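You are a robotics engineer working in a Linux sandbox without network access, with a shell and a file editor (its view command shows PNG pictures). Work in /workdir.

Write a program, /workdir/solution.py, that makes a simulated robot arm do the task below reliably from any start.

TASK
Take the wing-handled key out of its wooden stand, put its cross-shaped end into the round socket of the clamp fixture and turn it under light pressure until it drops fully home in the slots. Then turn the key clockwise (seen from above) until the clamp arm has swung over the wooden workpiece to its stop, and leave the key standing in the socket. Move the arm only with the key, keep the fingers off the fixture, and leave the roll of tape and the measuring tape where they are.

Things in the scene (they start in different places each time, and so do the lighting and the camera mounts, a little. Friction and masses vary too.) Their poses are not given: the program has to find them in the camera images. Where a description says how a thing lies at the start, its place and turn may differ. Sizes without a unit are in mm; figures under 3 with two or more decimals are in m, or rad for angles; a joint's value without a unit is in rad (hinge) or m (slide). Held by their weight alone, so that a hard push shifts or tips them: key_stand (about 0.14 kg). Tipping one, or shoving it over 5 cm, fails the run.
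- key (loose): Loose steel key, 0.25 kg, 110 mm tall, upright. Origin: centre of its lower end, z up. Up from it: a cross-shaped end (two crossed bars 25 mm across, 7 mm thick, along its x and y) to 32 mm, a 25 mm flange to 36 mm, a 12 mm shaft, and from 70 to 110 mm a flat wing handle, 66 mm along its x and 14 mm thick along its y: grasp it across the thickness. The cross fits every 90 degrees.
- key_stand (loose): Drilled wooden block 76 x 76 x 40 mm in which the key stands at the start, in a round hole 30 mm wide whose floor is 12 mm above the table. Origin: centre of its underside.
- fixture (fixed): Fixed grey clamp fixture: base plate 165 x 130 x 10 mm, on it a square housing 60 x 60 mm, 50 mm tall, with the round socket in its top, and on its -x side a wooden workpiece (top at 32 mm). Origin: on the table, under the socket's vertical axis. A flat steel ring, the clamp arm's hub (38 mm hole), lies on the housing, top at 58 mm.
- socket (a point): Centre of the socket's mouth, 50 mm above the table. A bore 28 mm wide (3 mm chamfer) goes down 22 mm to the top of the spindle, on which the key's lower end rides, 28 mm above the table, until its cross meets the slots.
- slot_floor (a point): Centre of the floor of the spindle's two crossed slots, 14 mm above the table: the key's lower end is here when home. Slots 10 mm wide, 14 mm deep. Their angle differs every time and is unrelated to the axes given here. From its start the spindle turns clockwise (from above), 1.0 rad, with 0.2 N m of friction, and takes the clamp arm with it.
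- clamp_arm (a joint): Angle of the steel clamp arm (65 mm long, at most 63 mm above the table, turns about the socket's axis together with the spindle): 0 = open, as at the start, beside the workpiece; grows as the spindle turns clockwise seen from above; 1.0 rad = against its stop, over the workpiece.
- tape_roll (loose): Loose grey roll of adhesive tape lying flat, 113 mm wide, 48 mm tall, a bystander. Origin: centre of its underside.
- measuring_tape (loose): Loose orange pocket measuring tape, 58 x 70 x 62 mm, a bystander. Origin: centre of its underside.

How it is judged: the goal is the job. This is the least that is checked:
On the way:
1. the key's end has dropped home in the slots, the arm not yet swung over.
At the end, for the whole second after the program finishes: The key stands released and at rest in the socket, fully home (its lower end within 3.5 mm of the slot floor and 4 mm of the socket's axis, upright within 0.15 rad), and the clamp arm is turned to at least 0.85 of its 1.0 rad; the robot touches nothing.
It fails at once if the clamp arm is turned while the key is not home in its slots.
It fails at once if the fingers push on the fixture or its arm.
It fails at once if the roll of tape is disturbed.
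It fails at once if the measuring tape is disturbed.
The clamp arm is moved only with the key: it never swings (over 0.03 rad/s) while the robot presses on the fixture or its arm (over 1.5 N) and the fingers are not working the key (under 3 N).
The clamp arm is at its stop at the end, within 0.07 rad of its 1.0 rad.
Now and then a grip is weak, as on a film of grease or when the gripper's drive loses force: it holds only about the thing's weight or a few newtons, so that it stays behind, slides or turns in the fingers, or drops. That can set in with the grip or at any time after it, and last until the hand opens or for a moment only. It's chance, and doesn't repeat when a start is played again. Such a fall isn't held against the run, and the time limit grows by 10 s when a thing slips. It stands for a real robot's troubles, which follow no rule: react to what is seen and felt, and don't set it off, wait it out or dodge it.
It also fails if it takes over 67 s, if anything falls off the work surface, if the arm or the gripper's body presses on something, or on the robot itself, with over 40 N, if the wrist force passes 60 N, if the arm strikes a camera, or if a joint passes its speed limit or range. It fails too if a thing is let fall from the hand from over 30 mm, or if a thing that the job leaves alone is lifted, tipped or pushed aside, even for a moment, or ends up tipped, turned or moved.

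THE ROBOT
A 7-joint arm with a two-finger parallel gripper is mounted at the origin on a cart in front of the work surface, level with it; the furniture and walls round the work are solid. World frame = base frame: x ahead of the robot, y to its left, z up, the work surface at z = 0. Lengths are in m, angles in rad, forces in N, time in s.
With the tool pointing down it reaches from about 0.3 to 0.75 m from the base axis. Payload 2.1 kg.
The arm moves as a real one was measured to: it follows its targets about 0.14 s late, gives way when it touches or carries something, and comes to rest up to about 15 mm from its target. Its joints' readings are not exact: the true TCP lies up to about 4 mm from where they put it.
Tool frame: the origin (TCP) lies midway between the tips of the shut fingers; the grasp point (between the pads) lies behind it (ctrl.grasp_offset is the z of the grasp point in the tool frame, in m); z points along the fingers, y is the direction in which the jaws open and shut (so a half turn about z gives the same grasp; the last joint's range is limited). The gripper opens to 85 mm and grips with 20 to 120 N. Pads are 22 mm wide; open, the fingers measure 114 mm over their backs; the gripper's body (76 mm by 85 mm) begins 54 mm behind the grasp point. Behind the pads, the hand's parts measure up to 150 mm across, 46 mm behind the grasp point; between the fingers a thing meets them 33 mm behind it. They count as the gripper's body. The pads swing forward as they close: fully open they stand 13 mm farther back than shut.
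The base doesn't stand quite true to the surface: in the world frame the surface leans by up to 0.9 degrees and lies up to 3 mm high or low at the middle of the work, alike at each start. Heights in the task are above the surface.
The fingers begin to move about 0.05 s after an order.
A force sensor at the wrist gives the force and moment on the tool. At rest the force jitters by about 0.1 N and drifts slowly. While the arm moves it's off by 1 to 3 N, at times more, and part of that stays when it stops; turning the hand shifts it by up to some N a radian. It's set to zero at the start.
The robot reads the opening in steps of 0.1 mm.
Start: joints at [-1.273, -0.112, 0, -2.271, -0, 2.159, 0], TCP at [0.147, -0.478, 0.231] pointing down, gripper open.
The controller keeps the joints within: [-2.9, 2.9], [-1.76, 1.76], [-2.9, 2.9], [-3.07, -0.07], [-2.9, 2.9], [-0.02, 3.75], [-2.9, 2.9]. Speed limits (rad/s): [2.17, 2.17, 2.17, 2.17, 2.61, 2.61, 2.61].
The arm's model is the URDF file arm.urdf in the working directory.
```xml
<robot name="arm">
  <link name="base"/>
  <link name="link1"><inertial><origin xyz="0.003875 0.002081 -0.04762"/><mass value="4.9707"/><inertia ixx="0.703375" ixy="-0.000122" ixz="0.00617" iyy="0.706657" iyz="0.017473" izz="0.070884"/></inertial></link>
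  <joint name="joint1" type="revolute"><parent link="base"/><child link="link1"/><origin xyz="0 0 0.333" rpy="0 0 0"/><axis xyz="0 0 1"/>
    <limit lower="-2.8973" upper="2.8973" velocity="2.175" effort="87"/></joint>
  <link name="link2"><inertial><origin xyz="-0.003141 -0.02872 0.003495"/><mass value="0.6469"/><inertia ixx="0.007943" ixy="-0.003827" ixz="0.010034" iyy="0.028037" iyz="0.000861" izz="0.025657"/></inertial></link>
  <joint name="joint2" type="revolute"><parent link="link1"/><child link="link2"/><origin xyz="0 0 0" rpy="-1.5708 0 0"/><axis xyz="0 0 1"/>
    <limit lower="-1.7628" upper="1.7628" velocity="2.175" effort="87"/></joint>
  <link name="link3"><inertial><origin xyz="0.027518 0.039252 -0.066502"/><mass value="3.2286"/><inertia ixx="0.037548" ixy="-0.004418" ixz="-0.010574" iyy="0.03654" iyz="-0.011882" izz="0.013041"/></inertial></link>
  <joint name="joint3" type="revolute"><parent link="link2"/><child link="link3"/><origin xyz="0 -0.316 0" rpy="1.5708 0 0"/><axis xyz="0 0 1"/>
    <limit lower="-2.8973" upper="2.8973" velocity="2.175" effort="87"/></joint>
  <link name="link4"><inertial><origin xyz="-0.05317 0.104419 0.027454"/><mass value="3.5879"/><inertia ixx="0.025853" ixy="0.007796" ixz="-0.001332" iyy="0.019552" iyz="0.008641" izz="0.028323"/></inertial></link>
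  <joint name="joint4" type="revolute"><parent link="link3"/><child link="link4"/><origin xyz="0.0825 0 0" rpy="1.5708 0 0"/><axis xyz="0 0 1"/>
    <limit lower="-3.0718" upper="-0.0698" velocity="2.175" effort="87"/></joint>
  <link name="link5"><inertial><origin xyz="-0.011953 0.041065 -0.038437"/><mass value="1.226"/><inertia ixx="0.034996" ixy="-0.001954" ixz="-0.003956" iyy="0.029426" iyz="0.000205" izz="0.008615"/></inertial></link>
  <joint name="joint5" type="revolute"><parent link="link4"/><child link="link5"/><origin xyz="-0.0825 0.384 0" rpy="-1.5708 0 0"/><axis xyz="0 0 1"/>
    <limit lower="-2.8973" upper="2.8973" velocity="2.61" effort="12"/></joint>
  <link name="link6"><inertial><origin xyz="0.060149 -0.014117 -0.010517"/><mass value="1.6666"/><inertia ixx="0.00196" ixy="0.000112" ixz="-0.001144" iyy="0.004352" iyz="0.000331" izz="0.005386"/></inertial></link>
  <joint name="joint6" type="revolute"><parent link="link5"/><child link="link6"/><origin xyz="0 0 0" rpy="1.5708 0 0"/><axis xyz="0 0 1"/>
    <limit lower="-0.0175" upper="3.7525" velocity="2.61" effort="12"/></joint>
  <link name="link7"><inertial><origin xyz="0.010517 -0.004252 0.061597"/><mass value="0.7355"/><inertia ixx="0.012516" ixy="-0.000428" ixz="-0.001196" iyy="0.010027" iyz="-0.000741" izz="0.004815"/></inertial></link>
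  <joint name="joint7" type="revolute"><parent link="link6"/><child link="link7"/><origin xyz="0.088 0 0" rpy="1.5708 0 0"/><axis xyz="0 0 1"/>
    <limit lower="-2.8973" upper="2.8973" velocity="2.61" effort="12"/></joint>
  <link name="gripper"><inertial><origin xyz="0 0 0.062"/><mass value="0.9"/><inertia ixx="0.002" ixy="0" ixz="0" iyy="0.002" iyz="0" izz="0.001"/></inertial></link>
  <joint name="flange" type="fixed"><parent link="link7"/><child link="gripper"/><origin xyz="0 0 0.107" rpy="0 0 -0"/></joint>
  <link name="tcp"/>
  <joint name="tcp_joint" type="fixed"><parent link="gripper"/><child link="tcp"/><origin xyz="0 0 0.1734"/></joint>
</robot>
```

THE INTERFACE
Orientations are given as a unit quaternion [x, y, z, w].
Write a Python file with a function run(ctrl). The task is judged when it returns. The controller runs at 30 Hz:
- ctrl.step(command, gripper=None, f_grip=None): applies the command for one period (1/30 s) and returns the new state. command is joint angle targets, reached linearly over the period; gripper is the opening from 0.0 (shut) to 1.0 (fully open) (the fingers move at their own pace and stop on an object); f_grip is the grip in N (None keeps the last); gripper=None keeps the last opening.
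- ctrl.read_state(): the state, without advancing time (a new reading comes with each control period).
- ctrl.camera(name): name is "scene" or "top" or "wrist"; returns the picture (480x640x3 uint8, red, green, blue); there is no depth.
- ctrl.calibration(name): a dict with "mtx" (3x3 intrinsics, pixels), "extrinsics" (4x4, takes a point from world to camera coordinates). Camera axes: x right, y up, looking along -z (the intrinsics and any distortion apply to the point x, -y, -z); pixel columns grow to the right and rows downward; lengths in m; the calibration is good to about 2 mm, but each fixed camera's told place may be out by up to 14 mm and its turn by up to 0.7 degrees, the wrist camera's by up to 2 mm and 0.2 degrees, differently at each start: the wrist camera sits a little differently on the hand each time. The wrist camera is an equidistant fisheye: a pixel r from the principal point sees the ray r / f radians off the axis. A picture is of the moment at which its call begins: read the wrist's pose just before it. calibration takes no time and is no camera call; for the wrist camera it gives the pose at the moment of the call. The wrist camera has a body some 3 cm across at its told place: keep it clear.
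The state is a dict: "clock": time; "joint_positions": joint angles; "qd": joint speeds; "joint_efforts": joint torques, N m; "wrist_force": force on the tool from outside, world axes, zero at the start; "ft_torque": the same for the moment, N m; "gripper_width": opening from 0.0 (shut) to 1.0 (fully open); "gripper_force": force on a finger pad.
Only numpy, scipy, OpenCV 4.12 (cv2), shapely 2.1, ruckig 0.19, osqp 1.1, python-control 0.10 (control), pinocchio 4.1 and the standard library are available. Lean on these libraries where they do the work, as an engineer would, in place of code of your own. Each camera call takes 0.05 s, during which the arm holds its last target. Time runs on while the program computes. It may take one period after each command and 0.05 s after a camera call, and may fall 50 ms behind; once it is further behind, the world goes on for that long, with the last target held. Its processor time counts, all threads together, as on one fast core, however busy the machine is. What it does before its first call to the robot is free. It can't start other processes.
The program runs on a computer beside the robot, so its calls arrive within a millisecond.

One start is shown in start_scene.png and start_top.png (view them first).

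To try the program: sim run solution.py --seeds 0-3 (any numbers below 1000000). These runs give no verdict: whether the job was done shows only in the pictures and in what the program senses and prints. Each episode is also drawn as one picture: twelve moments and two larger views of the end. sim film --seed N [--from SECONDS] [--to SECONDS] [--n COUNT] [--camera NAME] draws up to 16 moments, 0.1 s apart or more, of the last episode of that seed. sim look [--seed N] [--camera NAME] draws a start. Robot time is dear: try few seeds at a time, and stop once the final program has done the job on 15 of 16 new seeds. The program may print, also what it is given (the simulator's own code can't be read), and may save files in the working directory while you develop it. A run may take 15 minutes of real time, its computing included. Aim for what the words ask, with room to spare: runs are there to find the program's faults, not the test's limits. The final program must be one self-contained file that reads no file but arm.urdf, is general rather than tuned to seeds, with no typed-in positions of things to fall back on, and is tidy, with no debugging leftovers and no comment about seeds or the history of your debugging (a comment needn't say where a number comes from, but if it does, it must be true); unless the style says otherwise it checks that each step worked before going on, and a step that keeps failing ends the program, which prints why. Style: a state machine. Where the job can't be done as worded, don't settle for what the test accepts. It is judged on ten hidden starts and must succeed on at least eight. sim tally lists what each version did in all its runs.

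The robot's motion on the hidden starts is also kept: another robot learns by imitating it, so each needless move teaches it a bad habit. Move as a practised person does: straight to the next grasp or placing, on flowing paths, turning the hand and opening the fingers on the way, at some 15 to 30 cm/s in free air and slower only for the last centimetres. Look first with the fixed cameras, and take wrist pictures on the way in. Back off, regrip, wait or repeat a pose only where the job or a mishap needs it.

View /workdir/start_scene.png

View /workdir/start_top.png

```bash
cd /workdir; ls -la; sim --help; nproc; python3 -c "import sys; print(sys.version)"; pip list 2>/dev/null
```

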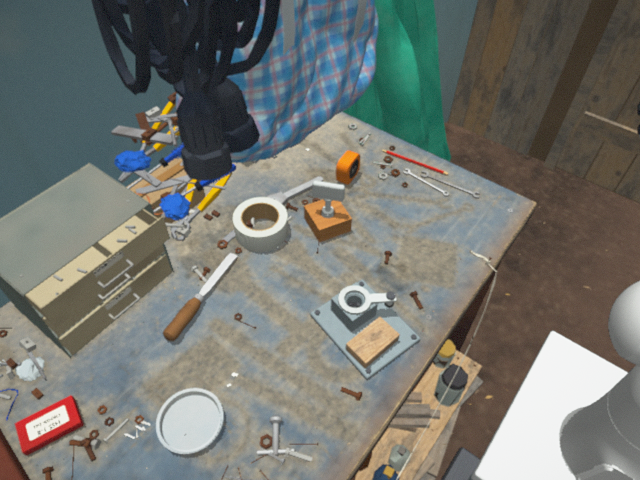

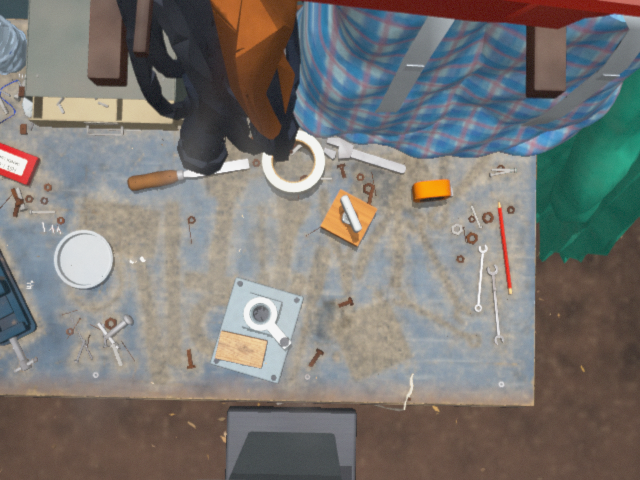

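```text
total 988
drwxr-xr-x  3 agent agent   4096 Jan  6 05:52 .
drwxr-xr-x 23 root  root    4096 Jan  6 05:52 ..
-rw-r--r--  1 agent agent   3563 Jan  1  1970 arm.urdf
drwxr-xr-x  2 agent agent   4096 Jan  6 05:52 pics
-rw-r--r--  1 agent agent 518384 Jan  1  1970 start_scene.png
-rw-r--r--  1 agent agent 474881 Jan  1  1970 start_top.png
usage: sim [-h] {run,look,film,tally} ...

positional arguments:
  {run,look,film,tally}

options:
  -h, --help            show this help message and exit
4
3.13.15 (main, Aug  5 2026, 12:25:43) [GCC 15.3.0]
```

```bash
cd /workdir; for c in run look film tally; do sim $c --help; done; ls pics; cat arm.urdf | head -5; python3 -c "import cv2, pinocchio, ruckig, scipy; print(cv2.__version__)"; python3 -c "import matplotlib"
```

```text
usage: sim run [-h] [--seeds SEEDS] [--film] program

positional arguments:
  program

options:
  -h, --help     show this help message and exit
  --seeds SEEDS
  --film
usage: sim look [-h] [--seed SEED] [--camera CAMERA]

options:
  -h, --help       show this help message and exit
  --seed SEED
  --camera CAMERA
usage: sim film [-h] [--seed SEED] [--from START] [--to STOP] [--n N]
                [--camera CAMERA]

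options:
  -h, --help       show this help message and exit
  --seed SEED
  --from START
  --to STOP
  --n N
  --camera CAMERA
usage: sim tally [-h] [program]

positional arguments:
  program

options:
  -h, --help  show this help message and exit
<robot name="arm">
  <link name="base"/>
  <link name="link1"><inertial><origin xyz="0.003875 0.002081 -0.04762"/><mass value="4.9707"/><inertia ixx="0.703375" ixy="-0.000122" ixz="0.00617" iyy="0.706657" iyz="0.017473" izz="0.070884"/></inertial></link>
  <joint name="joint1" type="revolute"><parent link="base"/><child link="link1"/><origin xyz="0 0 0.333" rpy="0 0 0"/><axis xyz="0 0 1"/>
    <limit lower="-2.8973" upper="2.8973" velocity="2.175" effort="87"/></joint>
4.12.0
```

```bash
cd /workdir; for s in 0 1 2 3; do sim look --seed $s; done; sim look --seed 0 --camera wrist; sim look --seed 0 --camera top; ls -la pics
```

```text
picture: /workdir/pics/look_1.png
picture: /workdir/pics/look_2.png
picture: /workdir/pics/look_3.png
picture: /workdir/pics/look_4.png
picture: /workdir/pics/look_5.png
picture: /workdir/pics/look_6.png
total 2888
drwxr-xr-x 2 agent agent   4096 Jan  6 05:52 .
drwxr-xr-x 4 agent agent   4096 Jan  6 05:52 ..
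-rw-r--r-- 1 agent agent 505472 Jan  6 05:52 look_1.png
-rw-r--r-- 1 agent agent 515031 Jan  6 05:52 look_2.png
-rw-r--r-- 1 agent agent 517139 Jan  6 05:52 look_3.png
-rw-r--r-- 1 agent agent 518835 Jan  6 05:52 look_4.png
-rw-r--r-- 1 agent agent 405363 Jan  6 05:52 look_5.png
-rw-r--r-- 1 agent agent 475250 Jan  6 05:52 look_6.png
```

```bash
cd /workdir; mkdir -p dev data; cat > dev/grab.py <<'E'
import numpy as np, cv2, pickle, os, glob
def run(ctrl):
    d={}
    for n in ("scene","top","wrist"):
        d[n]=(ctrl.camera(n),ctrl.calibration(n))
    d['state']=ctrl.read_state()
    k=len(glob.glob('/workdir/data/start_*.pkl'))
    import time
    pickle.dump(d,open('/workdir/data/start_%d.pkl'%time.time_ns(),'wb'))
    np.set_printoptions(precision=4,suppress=True)
    print(ctrl.grasp_offset,[a for a in dir(ctrl) if a[0]!='_'])
    print(d['state'])
    for n in ("scene","top","wrist"): print(n,d[n][1])
E
time sim run dev/grab.py --seeds 0-1; ls data
```

View /workdir/pics/look_5.png

```text
seed 0: ran (1.45 s)
  peaks (forces smoothed over 0.04 s; joint_speed as a share of its limit): {'wrist_N': 0.05, 'joint_speed': 0.0}
  printed:
    -0.0187 ['MotionError', 'calibration', 'camera', 'grasp_offset', 'read_state', 'step']
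    {'clock': 0.15, 'joint_positions': array([-1.273 , -0.1122, -0.    , -2.271 ,  0.    ,  2.1591, -0.    ]), 'qd': array([ 0.0008,  0.0014, -0.0009,  0.001 ,  0.0022,  0.001 ,  0.    ]), 'joint_efforts': array([  0.1436, -26.3217,   0.0371,  22.4189,   0.5581,   2.4678,
            -0.0548]), 'wrist_force': array([-0.0202,  0.1102, -0.0461]), 'ft_torque': array([ 0.003 , -0.0028, -0.0016]), 'gripper_force': 0.0, 'gripper_width': 1.0003747072599531}
    scene {'mtx': array([[513.7553,   0.    , 322.8561],
           [  0.    , 513.7553, 238.1746],
           [  0.    ,   0.    ,   1.    ]]), 'extrinsics': array([[-0.8477, -0.5303, -0.0094,  0.4402],
           [ 0.3988, -0.649 ,  0.6478, -0.3028],
           [-0.3497,  0.5454,  0.7617, -0.8281],
           [ 0.    ,  0.    ,  0.    ,  1.    ]])}
    top {'mtx': array([[759.075 ,   0.    , 323.375 ],
           [  0.    , 759.075 , 246.3034],
           [  0.    ,   0.    ,   1.    ]]), 'extrinsics': array([[-0.003 , -1.    ,  0.009 , -0.0278],
           [ 0.9987, -0.0025,  0.0501, -0.6012],
           [-0.0501,  0.0092,  0.9987, -1.3516],
           [ 0.    ,  0.    ,  0.    ,  1.    ]])}
    wrist {'mtx': array([[371.6483,   0.    , 318.0428],
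           [  0.    , 371.6483, 237.2774],
           [  0.    ,   0.    ,   1.    ]]), 'extrinsics': array([[ 0.9559,  0.2937,  0.0004, -0.0131],
           [-0.2835,  0.9229, -0.2605,  0.5174],
           [-0.0769,  0.2489,  0.9655, -0.248 ],
           [ 0.    ,  0.    ,  0.    ,  1.    ]])}
seed 1: ran (1.45 s)
  peaks (forces smoothed over 0.04 s; joint_speed as a share of its limit): {'wrist_N': 0.05, 'joint_speed': 0.0}
  printed:
    -0.0187 ['MotionError', 'calibration', 'camera', 'grasp_offset', 'read_state', 'step']
    {'clock': 0.15, 'joint_positions': array([-1.273 , -0.1122, -0.    , -2.271 , -0.    ,  2.1591, -0.    ]), 'qd': array([-0.0014,  0.0008, -0.0012, -0.0017, -0.001 , -0.0002,  0.0004]), 'joint_efforts': array([  0.1058, -26.3208,   0.0519,  22.4357,   0.5722,   2.48  ,
            -0.0331]), 'wrist_force': array([0.066 , 0.0159, 0.0291]), 'ft_torque': array([ 0.0011, -0.0006, -0.0041]), 'gripper_force': 0.0, 'gripper_width': 1.0003747072599531}
    scene {'mtx': array([[513.7553,   0.    , 322.8561],
           [  0.    , 513.7553, 238.1746],
           [  0.    ,   0.    ,   1.    ]]), 'extrinsics': array([[-0.8115, -0.5844,  0.0003,  0.4791],
           [ 0.4441, -0.6162,  0.6504, -0.3228],
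           [-0.3799,  0.5279,  0.7596, -0.811 ],
           [ 0.    ,  0.    ,  0.    ,  1.    ]])}
    top {'mtx': array([[759.075 ,   0.    , 323.375 ],
           [  0.    , 759.075 , 246.3034],
           [  0.    ,   0.    ,   1.    ]]), 'extrinsics': array([[-0.019 , -0.9998,  0.0089, -0.027 ],
           [ 0.9995, -0.0188,  0.0264, -0.5588],
           [-0.0262,  0.0094,  0.9996, -1.355 ],
           [ 0.    ,  0.    ,  0.    ,  1.    ]])}
    wrist {'mtx': array([[371.6483,   0.    , 318.0428],
           [  0.    , 371.6483, 237.2774],
           [  0.    ,   0.    ,   1.    ]]), 'extrinsics': array([[ 0.9559,  0.2937,  0.0004, -0.0131],
           [-0.2835,  0.9229, -0.2605,  0.5174],
           [-0.0769,  0.2489,  0.9655, -0.248 ],
           [ 0.    ,  0.    ,  0.    ,  1.    ]])}
2 run
start_1799214770674820735.pkl
start_1799214770746924521.pkl

real	0m3.646s
user	0m0.020s
sys	0m0.008s
```

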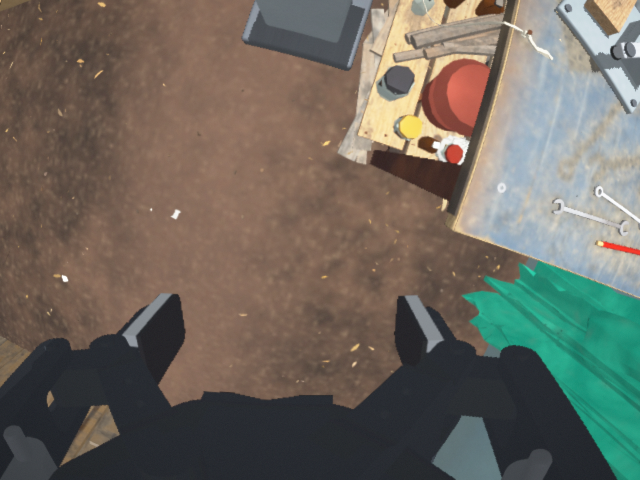

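```bash
cd /workdir; rm data/*; sed -i '/print/d' dev/grab.py; sim run dev/grab.py --seeds 0-23 >/dev/null; ls data | head -3; cat > dev/ren.py <<'E'
import glob,os,pickle,cv2,numpy as np
fs=sorted(glob.glob('data/start_*.pkl'))
print(len(fs))
ims=[pickle.load(open(f,'rb')) for f in fs]
for i,k in enumerate([1,2,3,4]):
    L=cv2.imread(f'pics/look_{k}.png')[...,::-1].astype(float)
    print(i,np.argmin([np.abs(L-d['scene'][0]).mean() for d in ims]))
for j in range(2):
  t=[d['top'][0][100:420,130:530] for d in ims[12*j:12*j+12]]
  cv2.imwrite(f'dev/m{j}.png',np.vstack([np.hstack(t[4*r:4*r+4]) for r in range(3)])[...,::-1])
E
python3 dev/ren.py; ls . run* pics
```

```text
start_1799214780059845371.pkl
start_1799214780227363769.pkl
start_1799214782082078080.pkl
24
0 0
1 1
2 3
3 2
.:
arm.urdf
data
dev
pics
start_scene.png
start_top.png

pics:
look_1.png
look_2.png
look_3.png
look_4.png
look_5.png
look_6.png
ls: cannot access 'run*': No such file or directory
```

View /workdir/dev/m0.png

View /workdir/dev/m1.png

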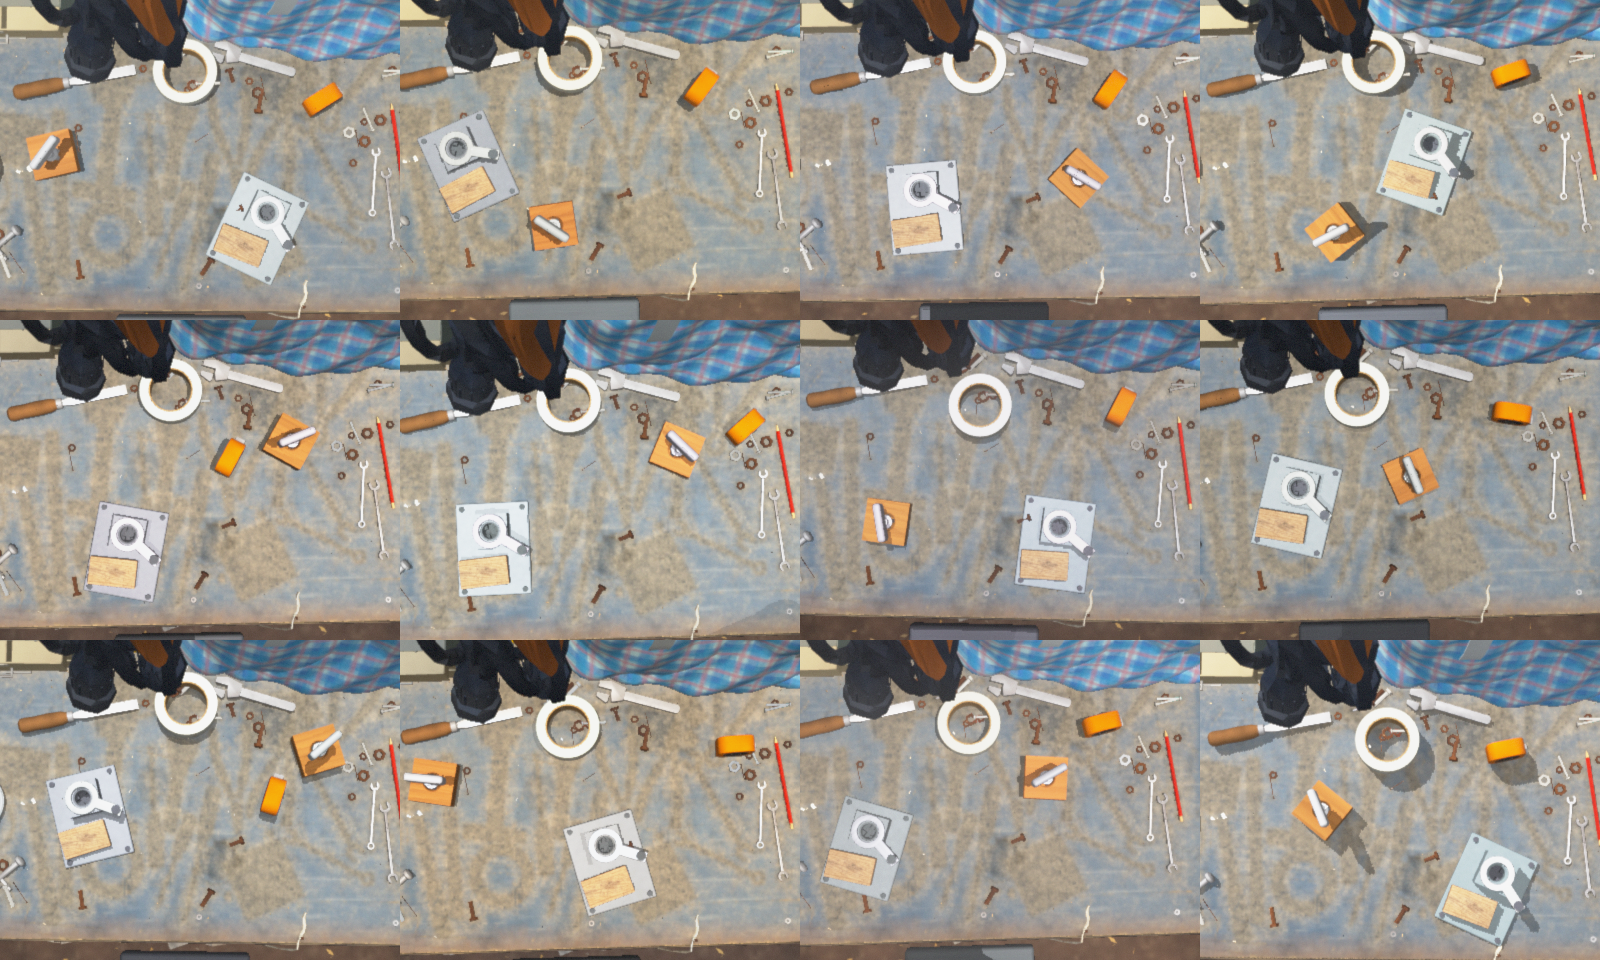

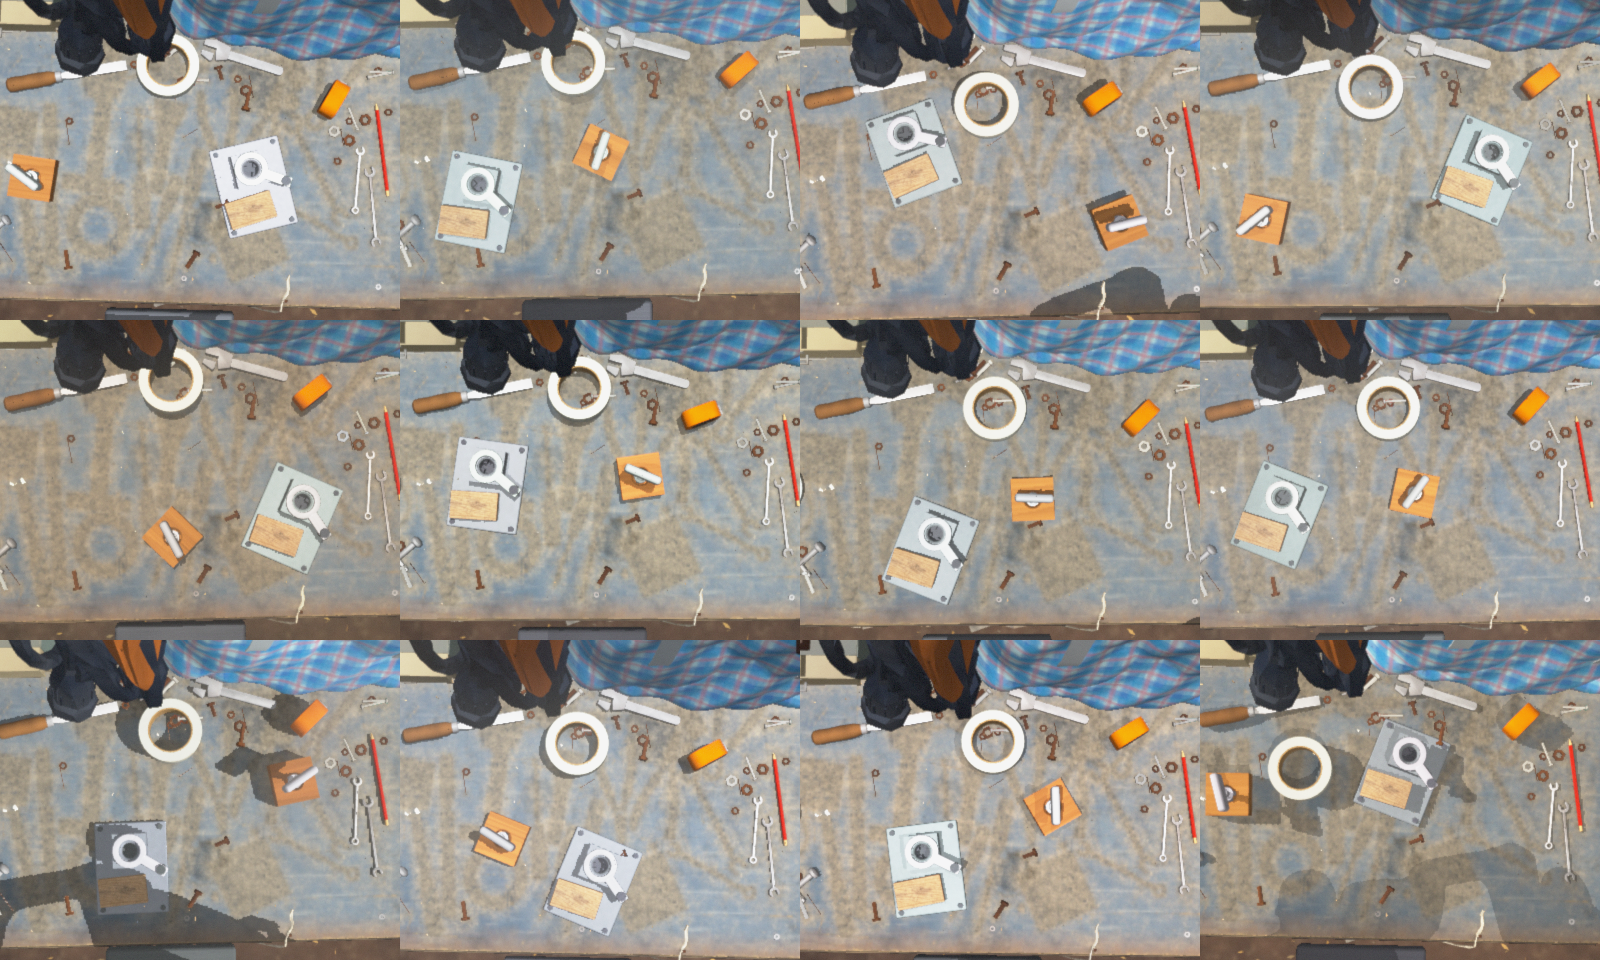

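```bash
cd /workdir; cat > dev/z.py <<'E'
import glob,os,pickle,cv2,numpy as np
fs=sorted(glob.glob('data/start_*.pkl'))
ims=[pickle.load(open(f,'rb')) for f in fs]
def ortho(d,cam,z,x0=0.25,x1=0.85,y0=-0.4,y1=0.4,res=0.001):
    im,c=d[cam]
    xs=np.arange(x1,x0,-res); ys=np.arange(y1,y0,-res)
    X,Y=np.meshgrid(xs,ys,indexing='ij')
    P=np.stack([X,Y,np.full_like(X,z),np.ones_like(X)],-1)@c['extrinsics'].T
    u=c['mtx'][0,0]*P[...,0]/-P[...,2]+c['mtx'][0,2]; v=c['mtx'][1,1]*-P[...,1]/-P[...,2]+c['mtx'][1,2]
    return cv2.remap(im,u.astype('f4'),v.astype('f4'),cv2.INTER_CUBIC)
a=cv2.resize(ims[2]['top'][0][230:370,200:460],None,fx=6,fy=6,interpolation=cv2.INTER_CUBIC)
cv2.imwrite('dev/a.png',a[...,::-1])
t=[d['scene'][0][120:440,140:520] for d in ims[12:24]]
cv2.imwrite(f'dev/b.png',np.vstack([np.hstack(t[4*r:4*r+4]) for r in range(3)])[...,::-1])
for n in ('top','scene','wrist'):
  print(n,np.linalg.inv(ims[0][n][1]['extrinsics'])[:3,3])
E
python3 dev/z.py
```

View /workdir/dev/a.png

View /workdir/dev/b.png

```text
top [ 0.53263122 -0.01691066  1.38018174]
scene [0.20438685 0.48858548 0.83103233]
wrist [ 0.1401671  -0.41196931  0.37418091]
```

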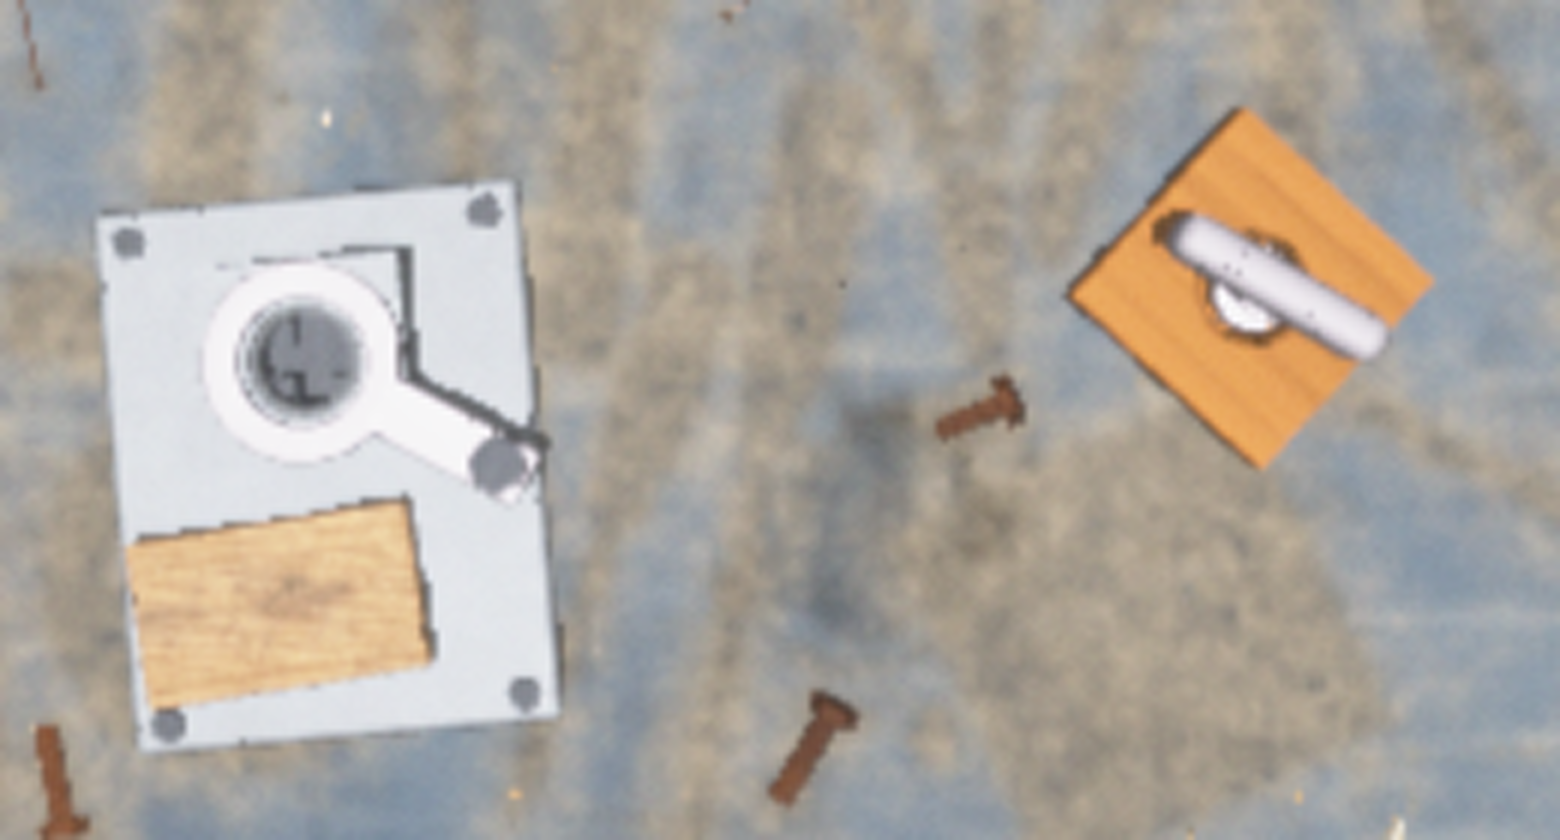

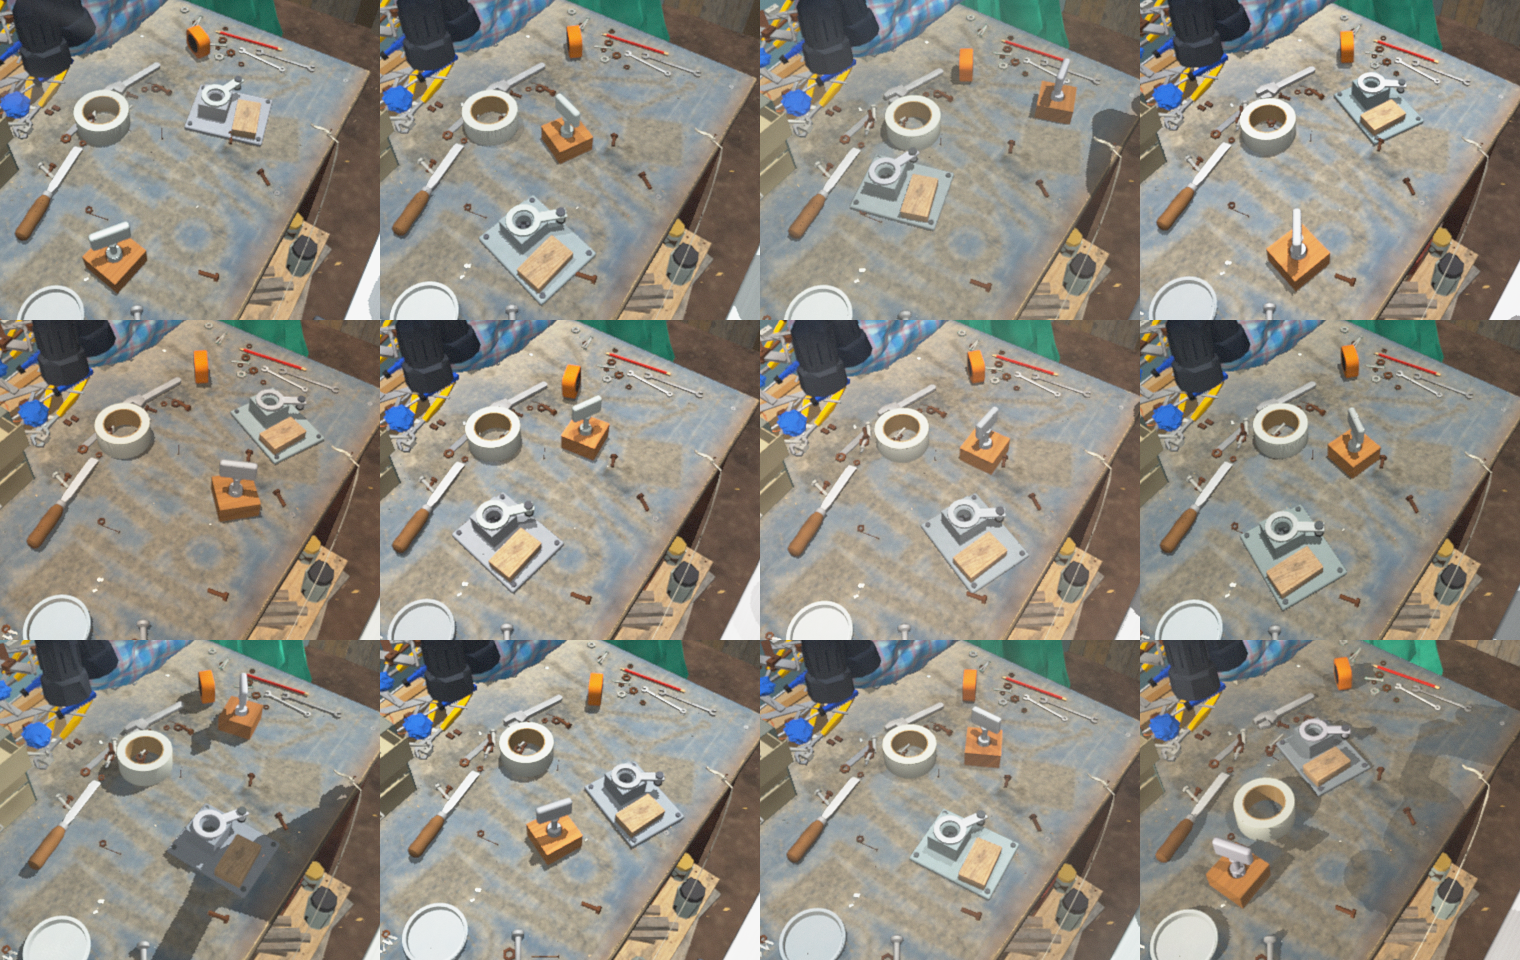

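```bash
cd /workdir; cat > dev/coarse.py <<'E'
import glob,os,pickle,cv2,numpy as np,time
def project(c,P):
    p=P@c['extrinsics'][:3,:3].T+c['extrinsics'][:3,3]
    K=c['mtx']
    return np.stack([K[0,0]*p[...,0]/-p[...,2]+K[0,2],K[1,1]*p[...,1]/p[...,2]+K[1,2]],-1)
def plan(im,c,z,centre,half,res):
    xs=centre[0]+np.arange(-round(half[0]/res),round(half[0]/res)+1)*res
    ys=centre[1]+np.arange(-round(half[1]/res),round(half[1]/res)+1)*res
    X,Y=np.meshgrid(xs,ys,indexing='ij')
    P=np.stack([X,Y,np.full_like(X,z)],-1)
    return cv2.remap(im,project(c,P).astype('f4'),None,cv2.INTER_LINEAR),P
def ann(r0,r1,res):
    n=int(r1/res)+1
    r=np.hypot(*np.mgrid[-n:n+1,-n:n+1])*res
    k=((r>=r0)&(r<=r1)).astype('f4'); return k/k.sum()
def hub(im,c):
    res=0.002
    v,P=plan(im,c,0.058,(0.52,0),(0.27,0.42),res)
    g=np.log(v.min(-1).astype('f4')+10)
    d=np.log(v.max(-1).astype('f4')+10)
    k=ann(0.020,0.026,res)
    m=cv2.filter2D(g,-1,k); sd=np.sqrt(np.maximum(cv2.filter2D(g*g,-1,k)-m*m,0))
    s=m-2*sd-cv2.filter2D(d,-1,ann(0,0.012,res))+0.5*(m-cv2.filter2D(g,-1,ann(0.031,0.037,res)))
    i=np.unravel_index(s.argmax(),s.shape); b=s[i]; p=P[i]
    s[np.linalg.norm(P-p,axis=-1)<0.03]=-9
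    return p,b,s.max()
def orange(v):
    v=v.astype('f4'); return (v[...,0]-v[...,2])/(v[...,0]+10)
def stand(im,c):
    res=0.002
    v,P=plan(im,c,0.040,(0.52,0),(0.27,0.42),res)
    o=np.clip((orange(v)-0.3)/0.15,0,1)
    s=cv2.filter2D(o,-1,ann(0.018,0.038,res))-cv2.filter2D(o,-1,ann(0.054,0.062,res))-0.5*cv2.filter2D(o,-1,ann(0,0.012,res))
    i=np.unravel_index(s.argmax(),s.shape); b=s[i]; p=P[i]
    s[np.linalg.norm(P-p,axis=-1)<0.06]=-9
    return p,b,s.max()
def handle(im,c,p):
    res=0.001
    v,P=plan(im,c,0.117,p,(0.055,0.055),res)
    g=(v.min(-1).astype('f4'))
    best=[]
    X,Y=np.mgrid[-42:43,-42:43]*res
    for a in np.radians(np.arange(0,180,4)):
        u=np.abs(X*np.cos(a)+Y*np.sin(a)); w=np.abs(-X*np.sin(a)+Y*np.cos(a))
        i=(u<0.032)&(w<0.006); o=(u<0.040)&(w<0.014)&~((u<0.034)&(w<0.008))
        k=(i/i.sum()-o/o.sum()).astype('f4')
        s=cv2.matchTemplate(g,k,cv2.TM_CCORR)
        j=np.unravel_index(s.argmax(),s.shape)
        best.append((s[j],a,P[j[0]+42,j[1]+42]))
    return max(best,key=lambda t:t[0])
if __name__=='__main__':
    np.set_printoptions(precision=3,suppress=True)
    T=[]
    for f in sorted(glob.glob('data/start_*.pkl')):
        d=pickle.load(open(f,'rb')); im,c=d['top']
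        t=time.time();h=hub(im,c); s=stand(im,c); k=handle(im,c,s[0]);t=time.time()-t
        print(h[0][:2],'%.2f %.2f'%h[1:],s[0][:2],'%.2f %.2f'%s[1:],'%.0f %.0f'%(k[0],np.degrees(k[1])),(k[2]-s[0])[:2],'%.3f'%t, 'd=%.3f'%np.linalg.norm((h[0]-s[0])[:2]))
        im=im.copy(); e=0.033*np.array([np.cos(k[1]),np.sin(k[1]),0])
        cv2.circle(im,project(c,h[0]).round().astype(int),3,(255,0,0),-1)
        cv2.line(im,project(c,k[2]-e).round().astype(int),project(c,k[2]+e).round().astype(int),(0,0,255),1)
        T.append(im[140:400,120:520])
    cv2.imwrite('dev/a.png',np.vstack([np.hstack(T[4*r:4*r+4]) for r in range(6)])[...,::-1])
E
python3 dev/coarse.py
```

View /workdir/dev/a.png

```text
[ 0.484 -0.156] 0.59 0.11 [0.588 0.222] 0.74 0.35 101 144 [-0.002  0.002] 0.095 d=0.392
[0.56 0.2 ] 0.65 0.06 [0.42  0.036] 0.82 0.35 115 56 [0.001 0.   ] 0.092 d=0.216
[0.5   0.082] 0.59 0.09 [ 0.52 -0.2 ] 0.85 0.35 98 60 [0.    0.001] 0.087 d=0.283
[ 0.59  -0.106] 0.88 0.12 [0.436 0.07 ] 0.87 0.39 116 116 [0.    0.003] 0.087 d=0.234
[0.468 0.074] 0.69 0.08 [ 0.628 -0.22 ] 0.88 0.35 117 112 [-0.001 -0.001] 0.087 d=0.335
[0.492 0.136] 0.66 0.10 [ 0.622 -0.198] 0.77 0.35 109 44 [0.    0.003] 0.089 d=0.358
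[ 0.47  -0.176] 0.59 0.11 [0.47  0.136] 0.75 0.36 111 12 [0.001 0.001] 0.091 d=0.312
[0.538 0.098] 0.60 0.10 [ 0.558 -0.098] 0.83 0.39 112 20 [-0.001  0.002] 0.088 d=0.197
[0.574 0.176] 0.88 0.10 [ 0.66  -0.246] 0.89 0.35 114 132 [ 0.003 -0.001] 0.088 d=0.431
[ 0.484 -0.074] 0.66 0.08 [0.608 0.228] 0.88 0.42 119 84 [0.    0.002] 0.089 d=0.326
[0.504 0.164] 0.52 0.09 [ 0.59  -0.152] 0.86 0.39 103 116 [ 0.    -0.002] 0.088 d=0.327
[ 0.44 -0.22] 0.92 0.11 [0.546 0.086] 0.84 0.39 121 24 [0.001 0.   ] 0.089 d=0.324
[ 0.548 -0.144] 0.59 0.08 [0.522 0.246] 0.84 0.36 108 52 [0.001 0.002] 0.089 d=0.391
[0.52  0.176] 0.62 0.08 [ 0.57 -0.04] 0.83 0.35 115 160 [0. 0.] 0.088 d=0.222
[0.622 0.124] 0.77 0.08 [ 0.46  -0.248] 0.86 0.36 118 104 [0. 0.] 0.089 d=0.406
[ 0.572 -0.202] 0.73 0.07 [0.458 0.2  ] 0.85 0.35 111 128 [-0.001  0.   ] 0.086 d=0.418
[ 0.494 -0.22 ] 0.69 0.06 [0.436 0.008] 0.84 0.36 99 28 [0.    0.001] 0.086 d=0.235
[0.57  0.144] 0.82 0.15 [ 0.552 -0.132] 0.83 0.37 123 68 [0.    0.001] 0.085 d=0.277
[0.472 0.08 ] 0.74 0.09 [ 0.532 -0.092] 0.85 0.35 109 88 [-0.001  0.   ] 0.084 d=0.182
[0.544 0.164] 0.63 0.11 [ 0.548 -0.07 ] 0.82 0.35 116 144 [ 0.    -0.001] 0.085 d=0.234
[0.466 0.044] 1.11 0.09 [ 0.584 -0.252] 0.82 0.35 91 124 [ 0.002 -0.003] 0.085 d=0.319
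[ 0.474 -0.06 ] 0.62 0.08 [0.516 0.118] 0.84 0.36 97 60 [0.002 0.001] 0.088 d=0.183
[0.482 0.084] 0.75 0.15 [ 0.564 -0.152] 0.82 0.36 132 0 [0.    0.002] 0.085 d=0.250
[ 0.636 -0.098] 1.06 0.10 [0.558 0.226] 0.75 0.35 117 16 [0.001 0.002] 0.088 d=0.333
```

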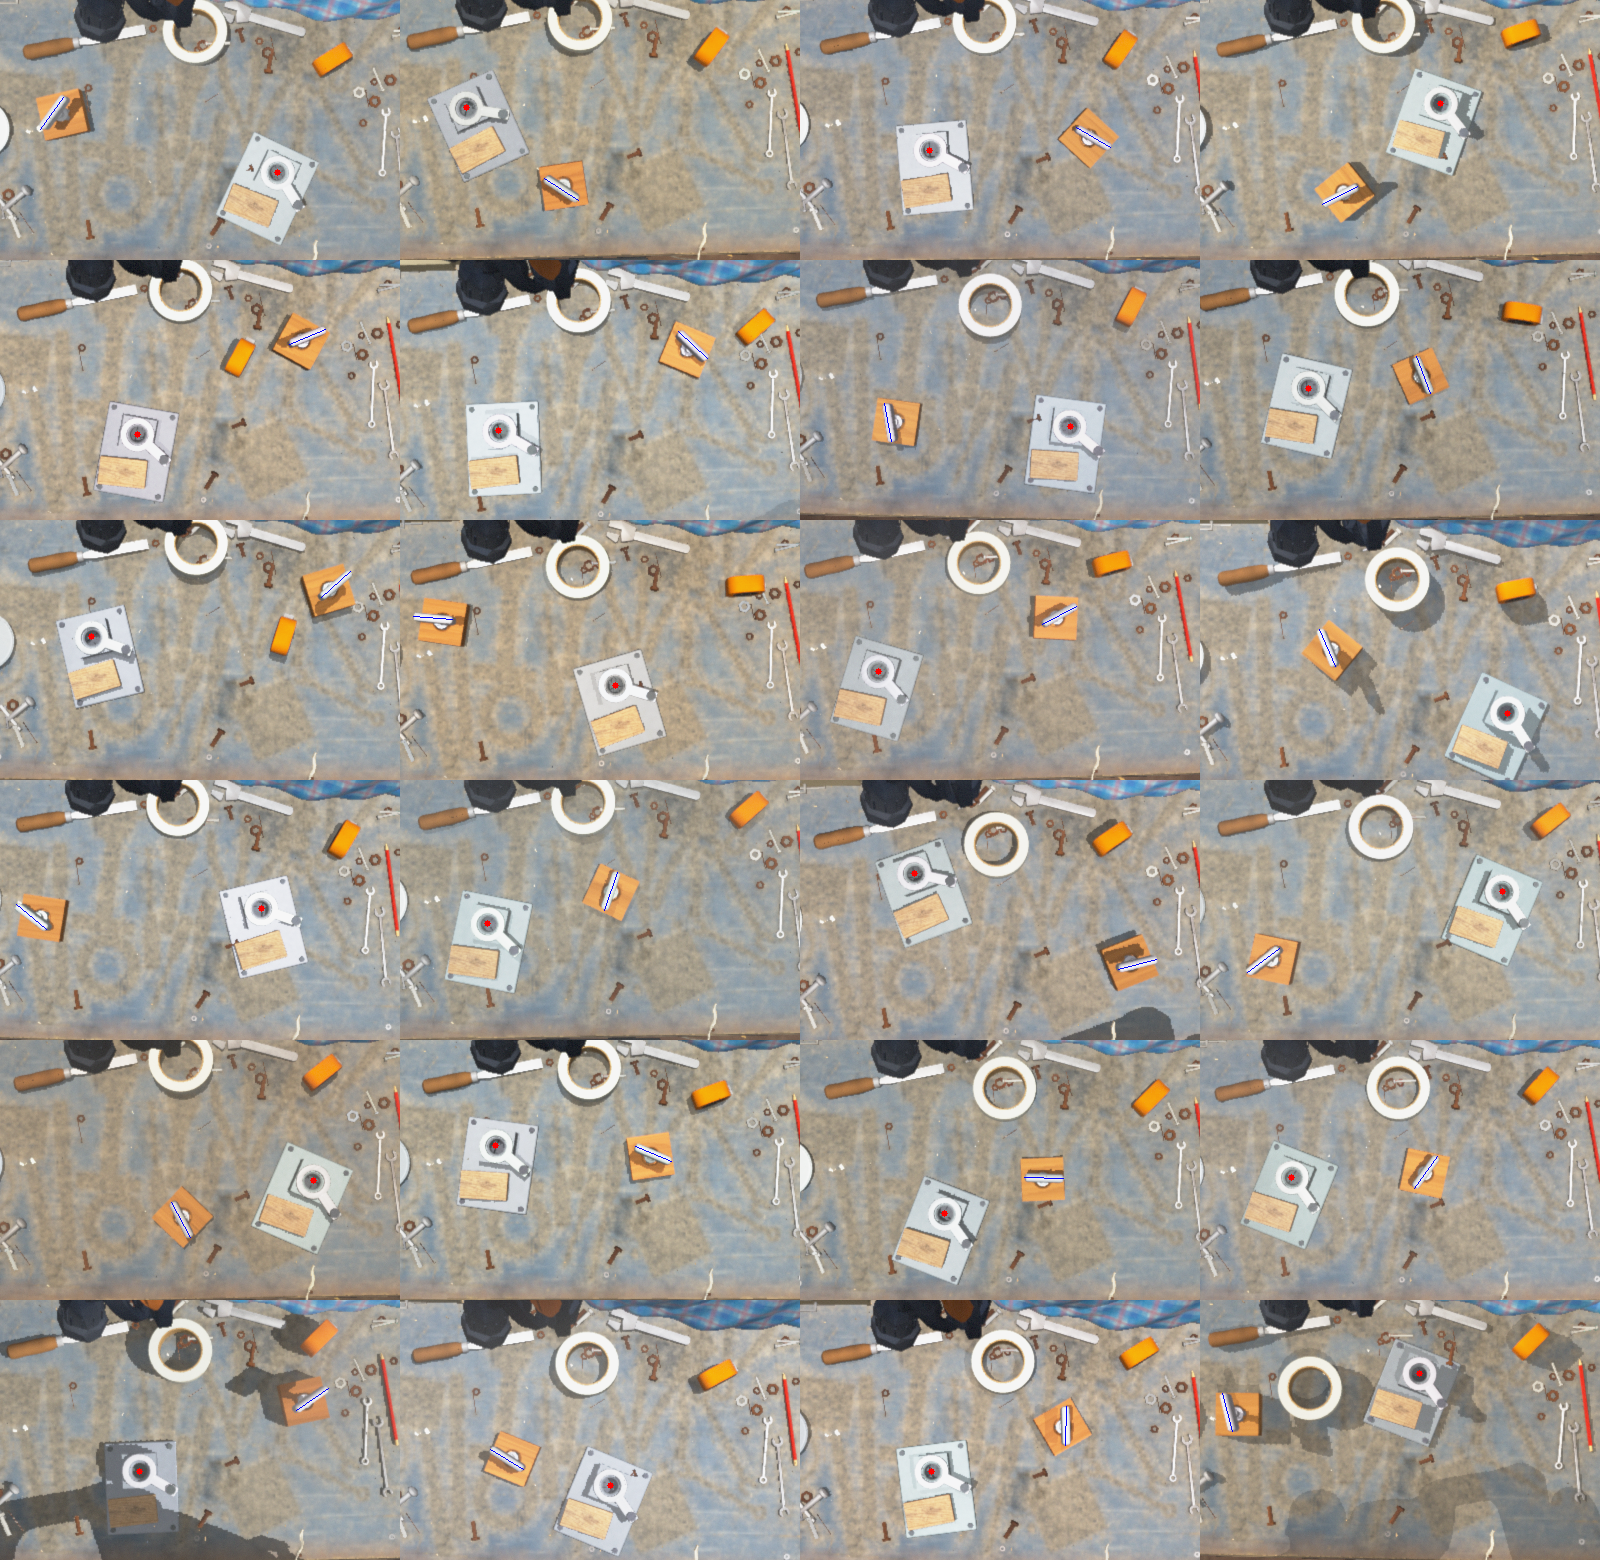

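```bash
cd /workdir; cat > dev/tri.py <<'E'
import glob,pickle,cv2,numpy as np
d=pickle.load(open(sorted(glob.glob('data/start_*.pkl'))[0],'rb'))
def ray(c,uv):
    K=c['mtx'];T=np.linalg.inv(c['extrinsics'])
    v=np.array([(uv[0]-K[0,2])/K[0,0],-(uv[1]-K[1,2])/K[1,1],-1]);v=T[:3,:3]@v
    return T[:3,3],v/np.linalg.norm(v)
from coarse import project
S=d['scene'][0].copy();Tp=d['top'][0].copy()
for uv,col in [((200,172),(255,0,0)),((290,165),(0,255,0)),((340,143),(255,255,0)),((450,155),(255,0,255)),((520,152),(0,255,255))]:
    o,v=ray(d['top'][1],uv); cv2.circle(Tp,uv,3,col,-1)
    for z in np.arange(0,0.7,0.1):
        p=o+v*(z-o[2])/v[2]; print(uv,p.round(3))
        cv2.circle(S,project(d['scene'][1],p).round().astype(int),2,col,-1)
cv2.imwrite('dev/a.png',cv2.resize(np.hstack([Tp,S]),None,fx=1.4,fy=1.4)[...,::-1])
E
PYTHONPATH=dev python3 dev/tri.py
```

View /workdir/dev/a.png

```text
Traceback (most recent call last):
  File "/workdir/dev/tri.py", line 1, in <module>
    import glob,pickle,cv2,numpy as np
ModuleNotFoundError: No module named 'cv2'
```

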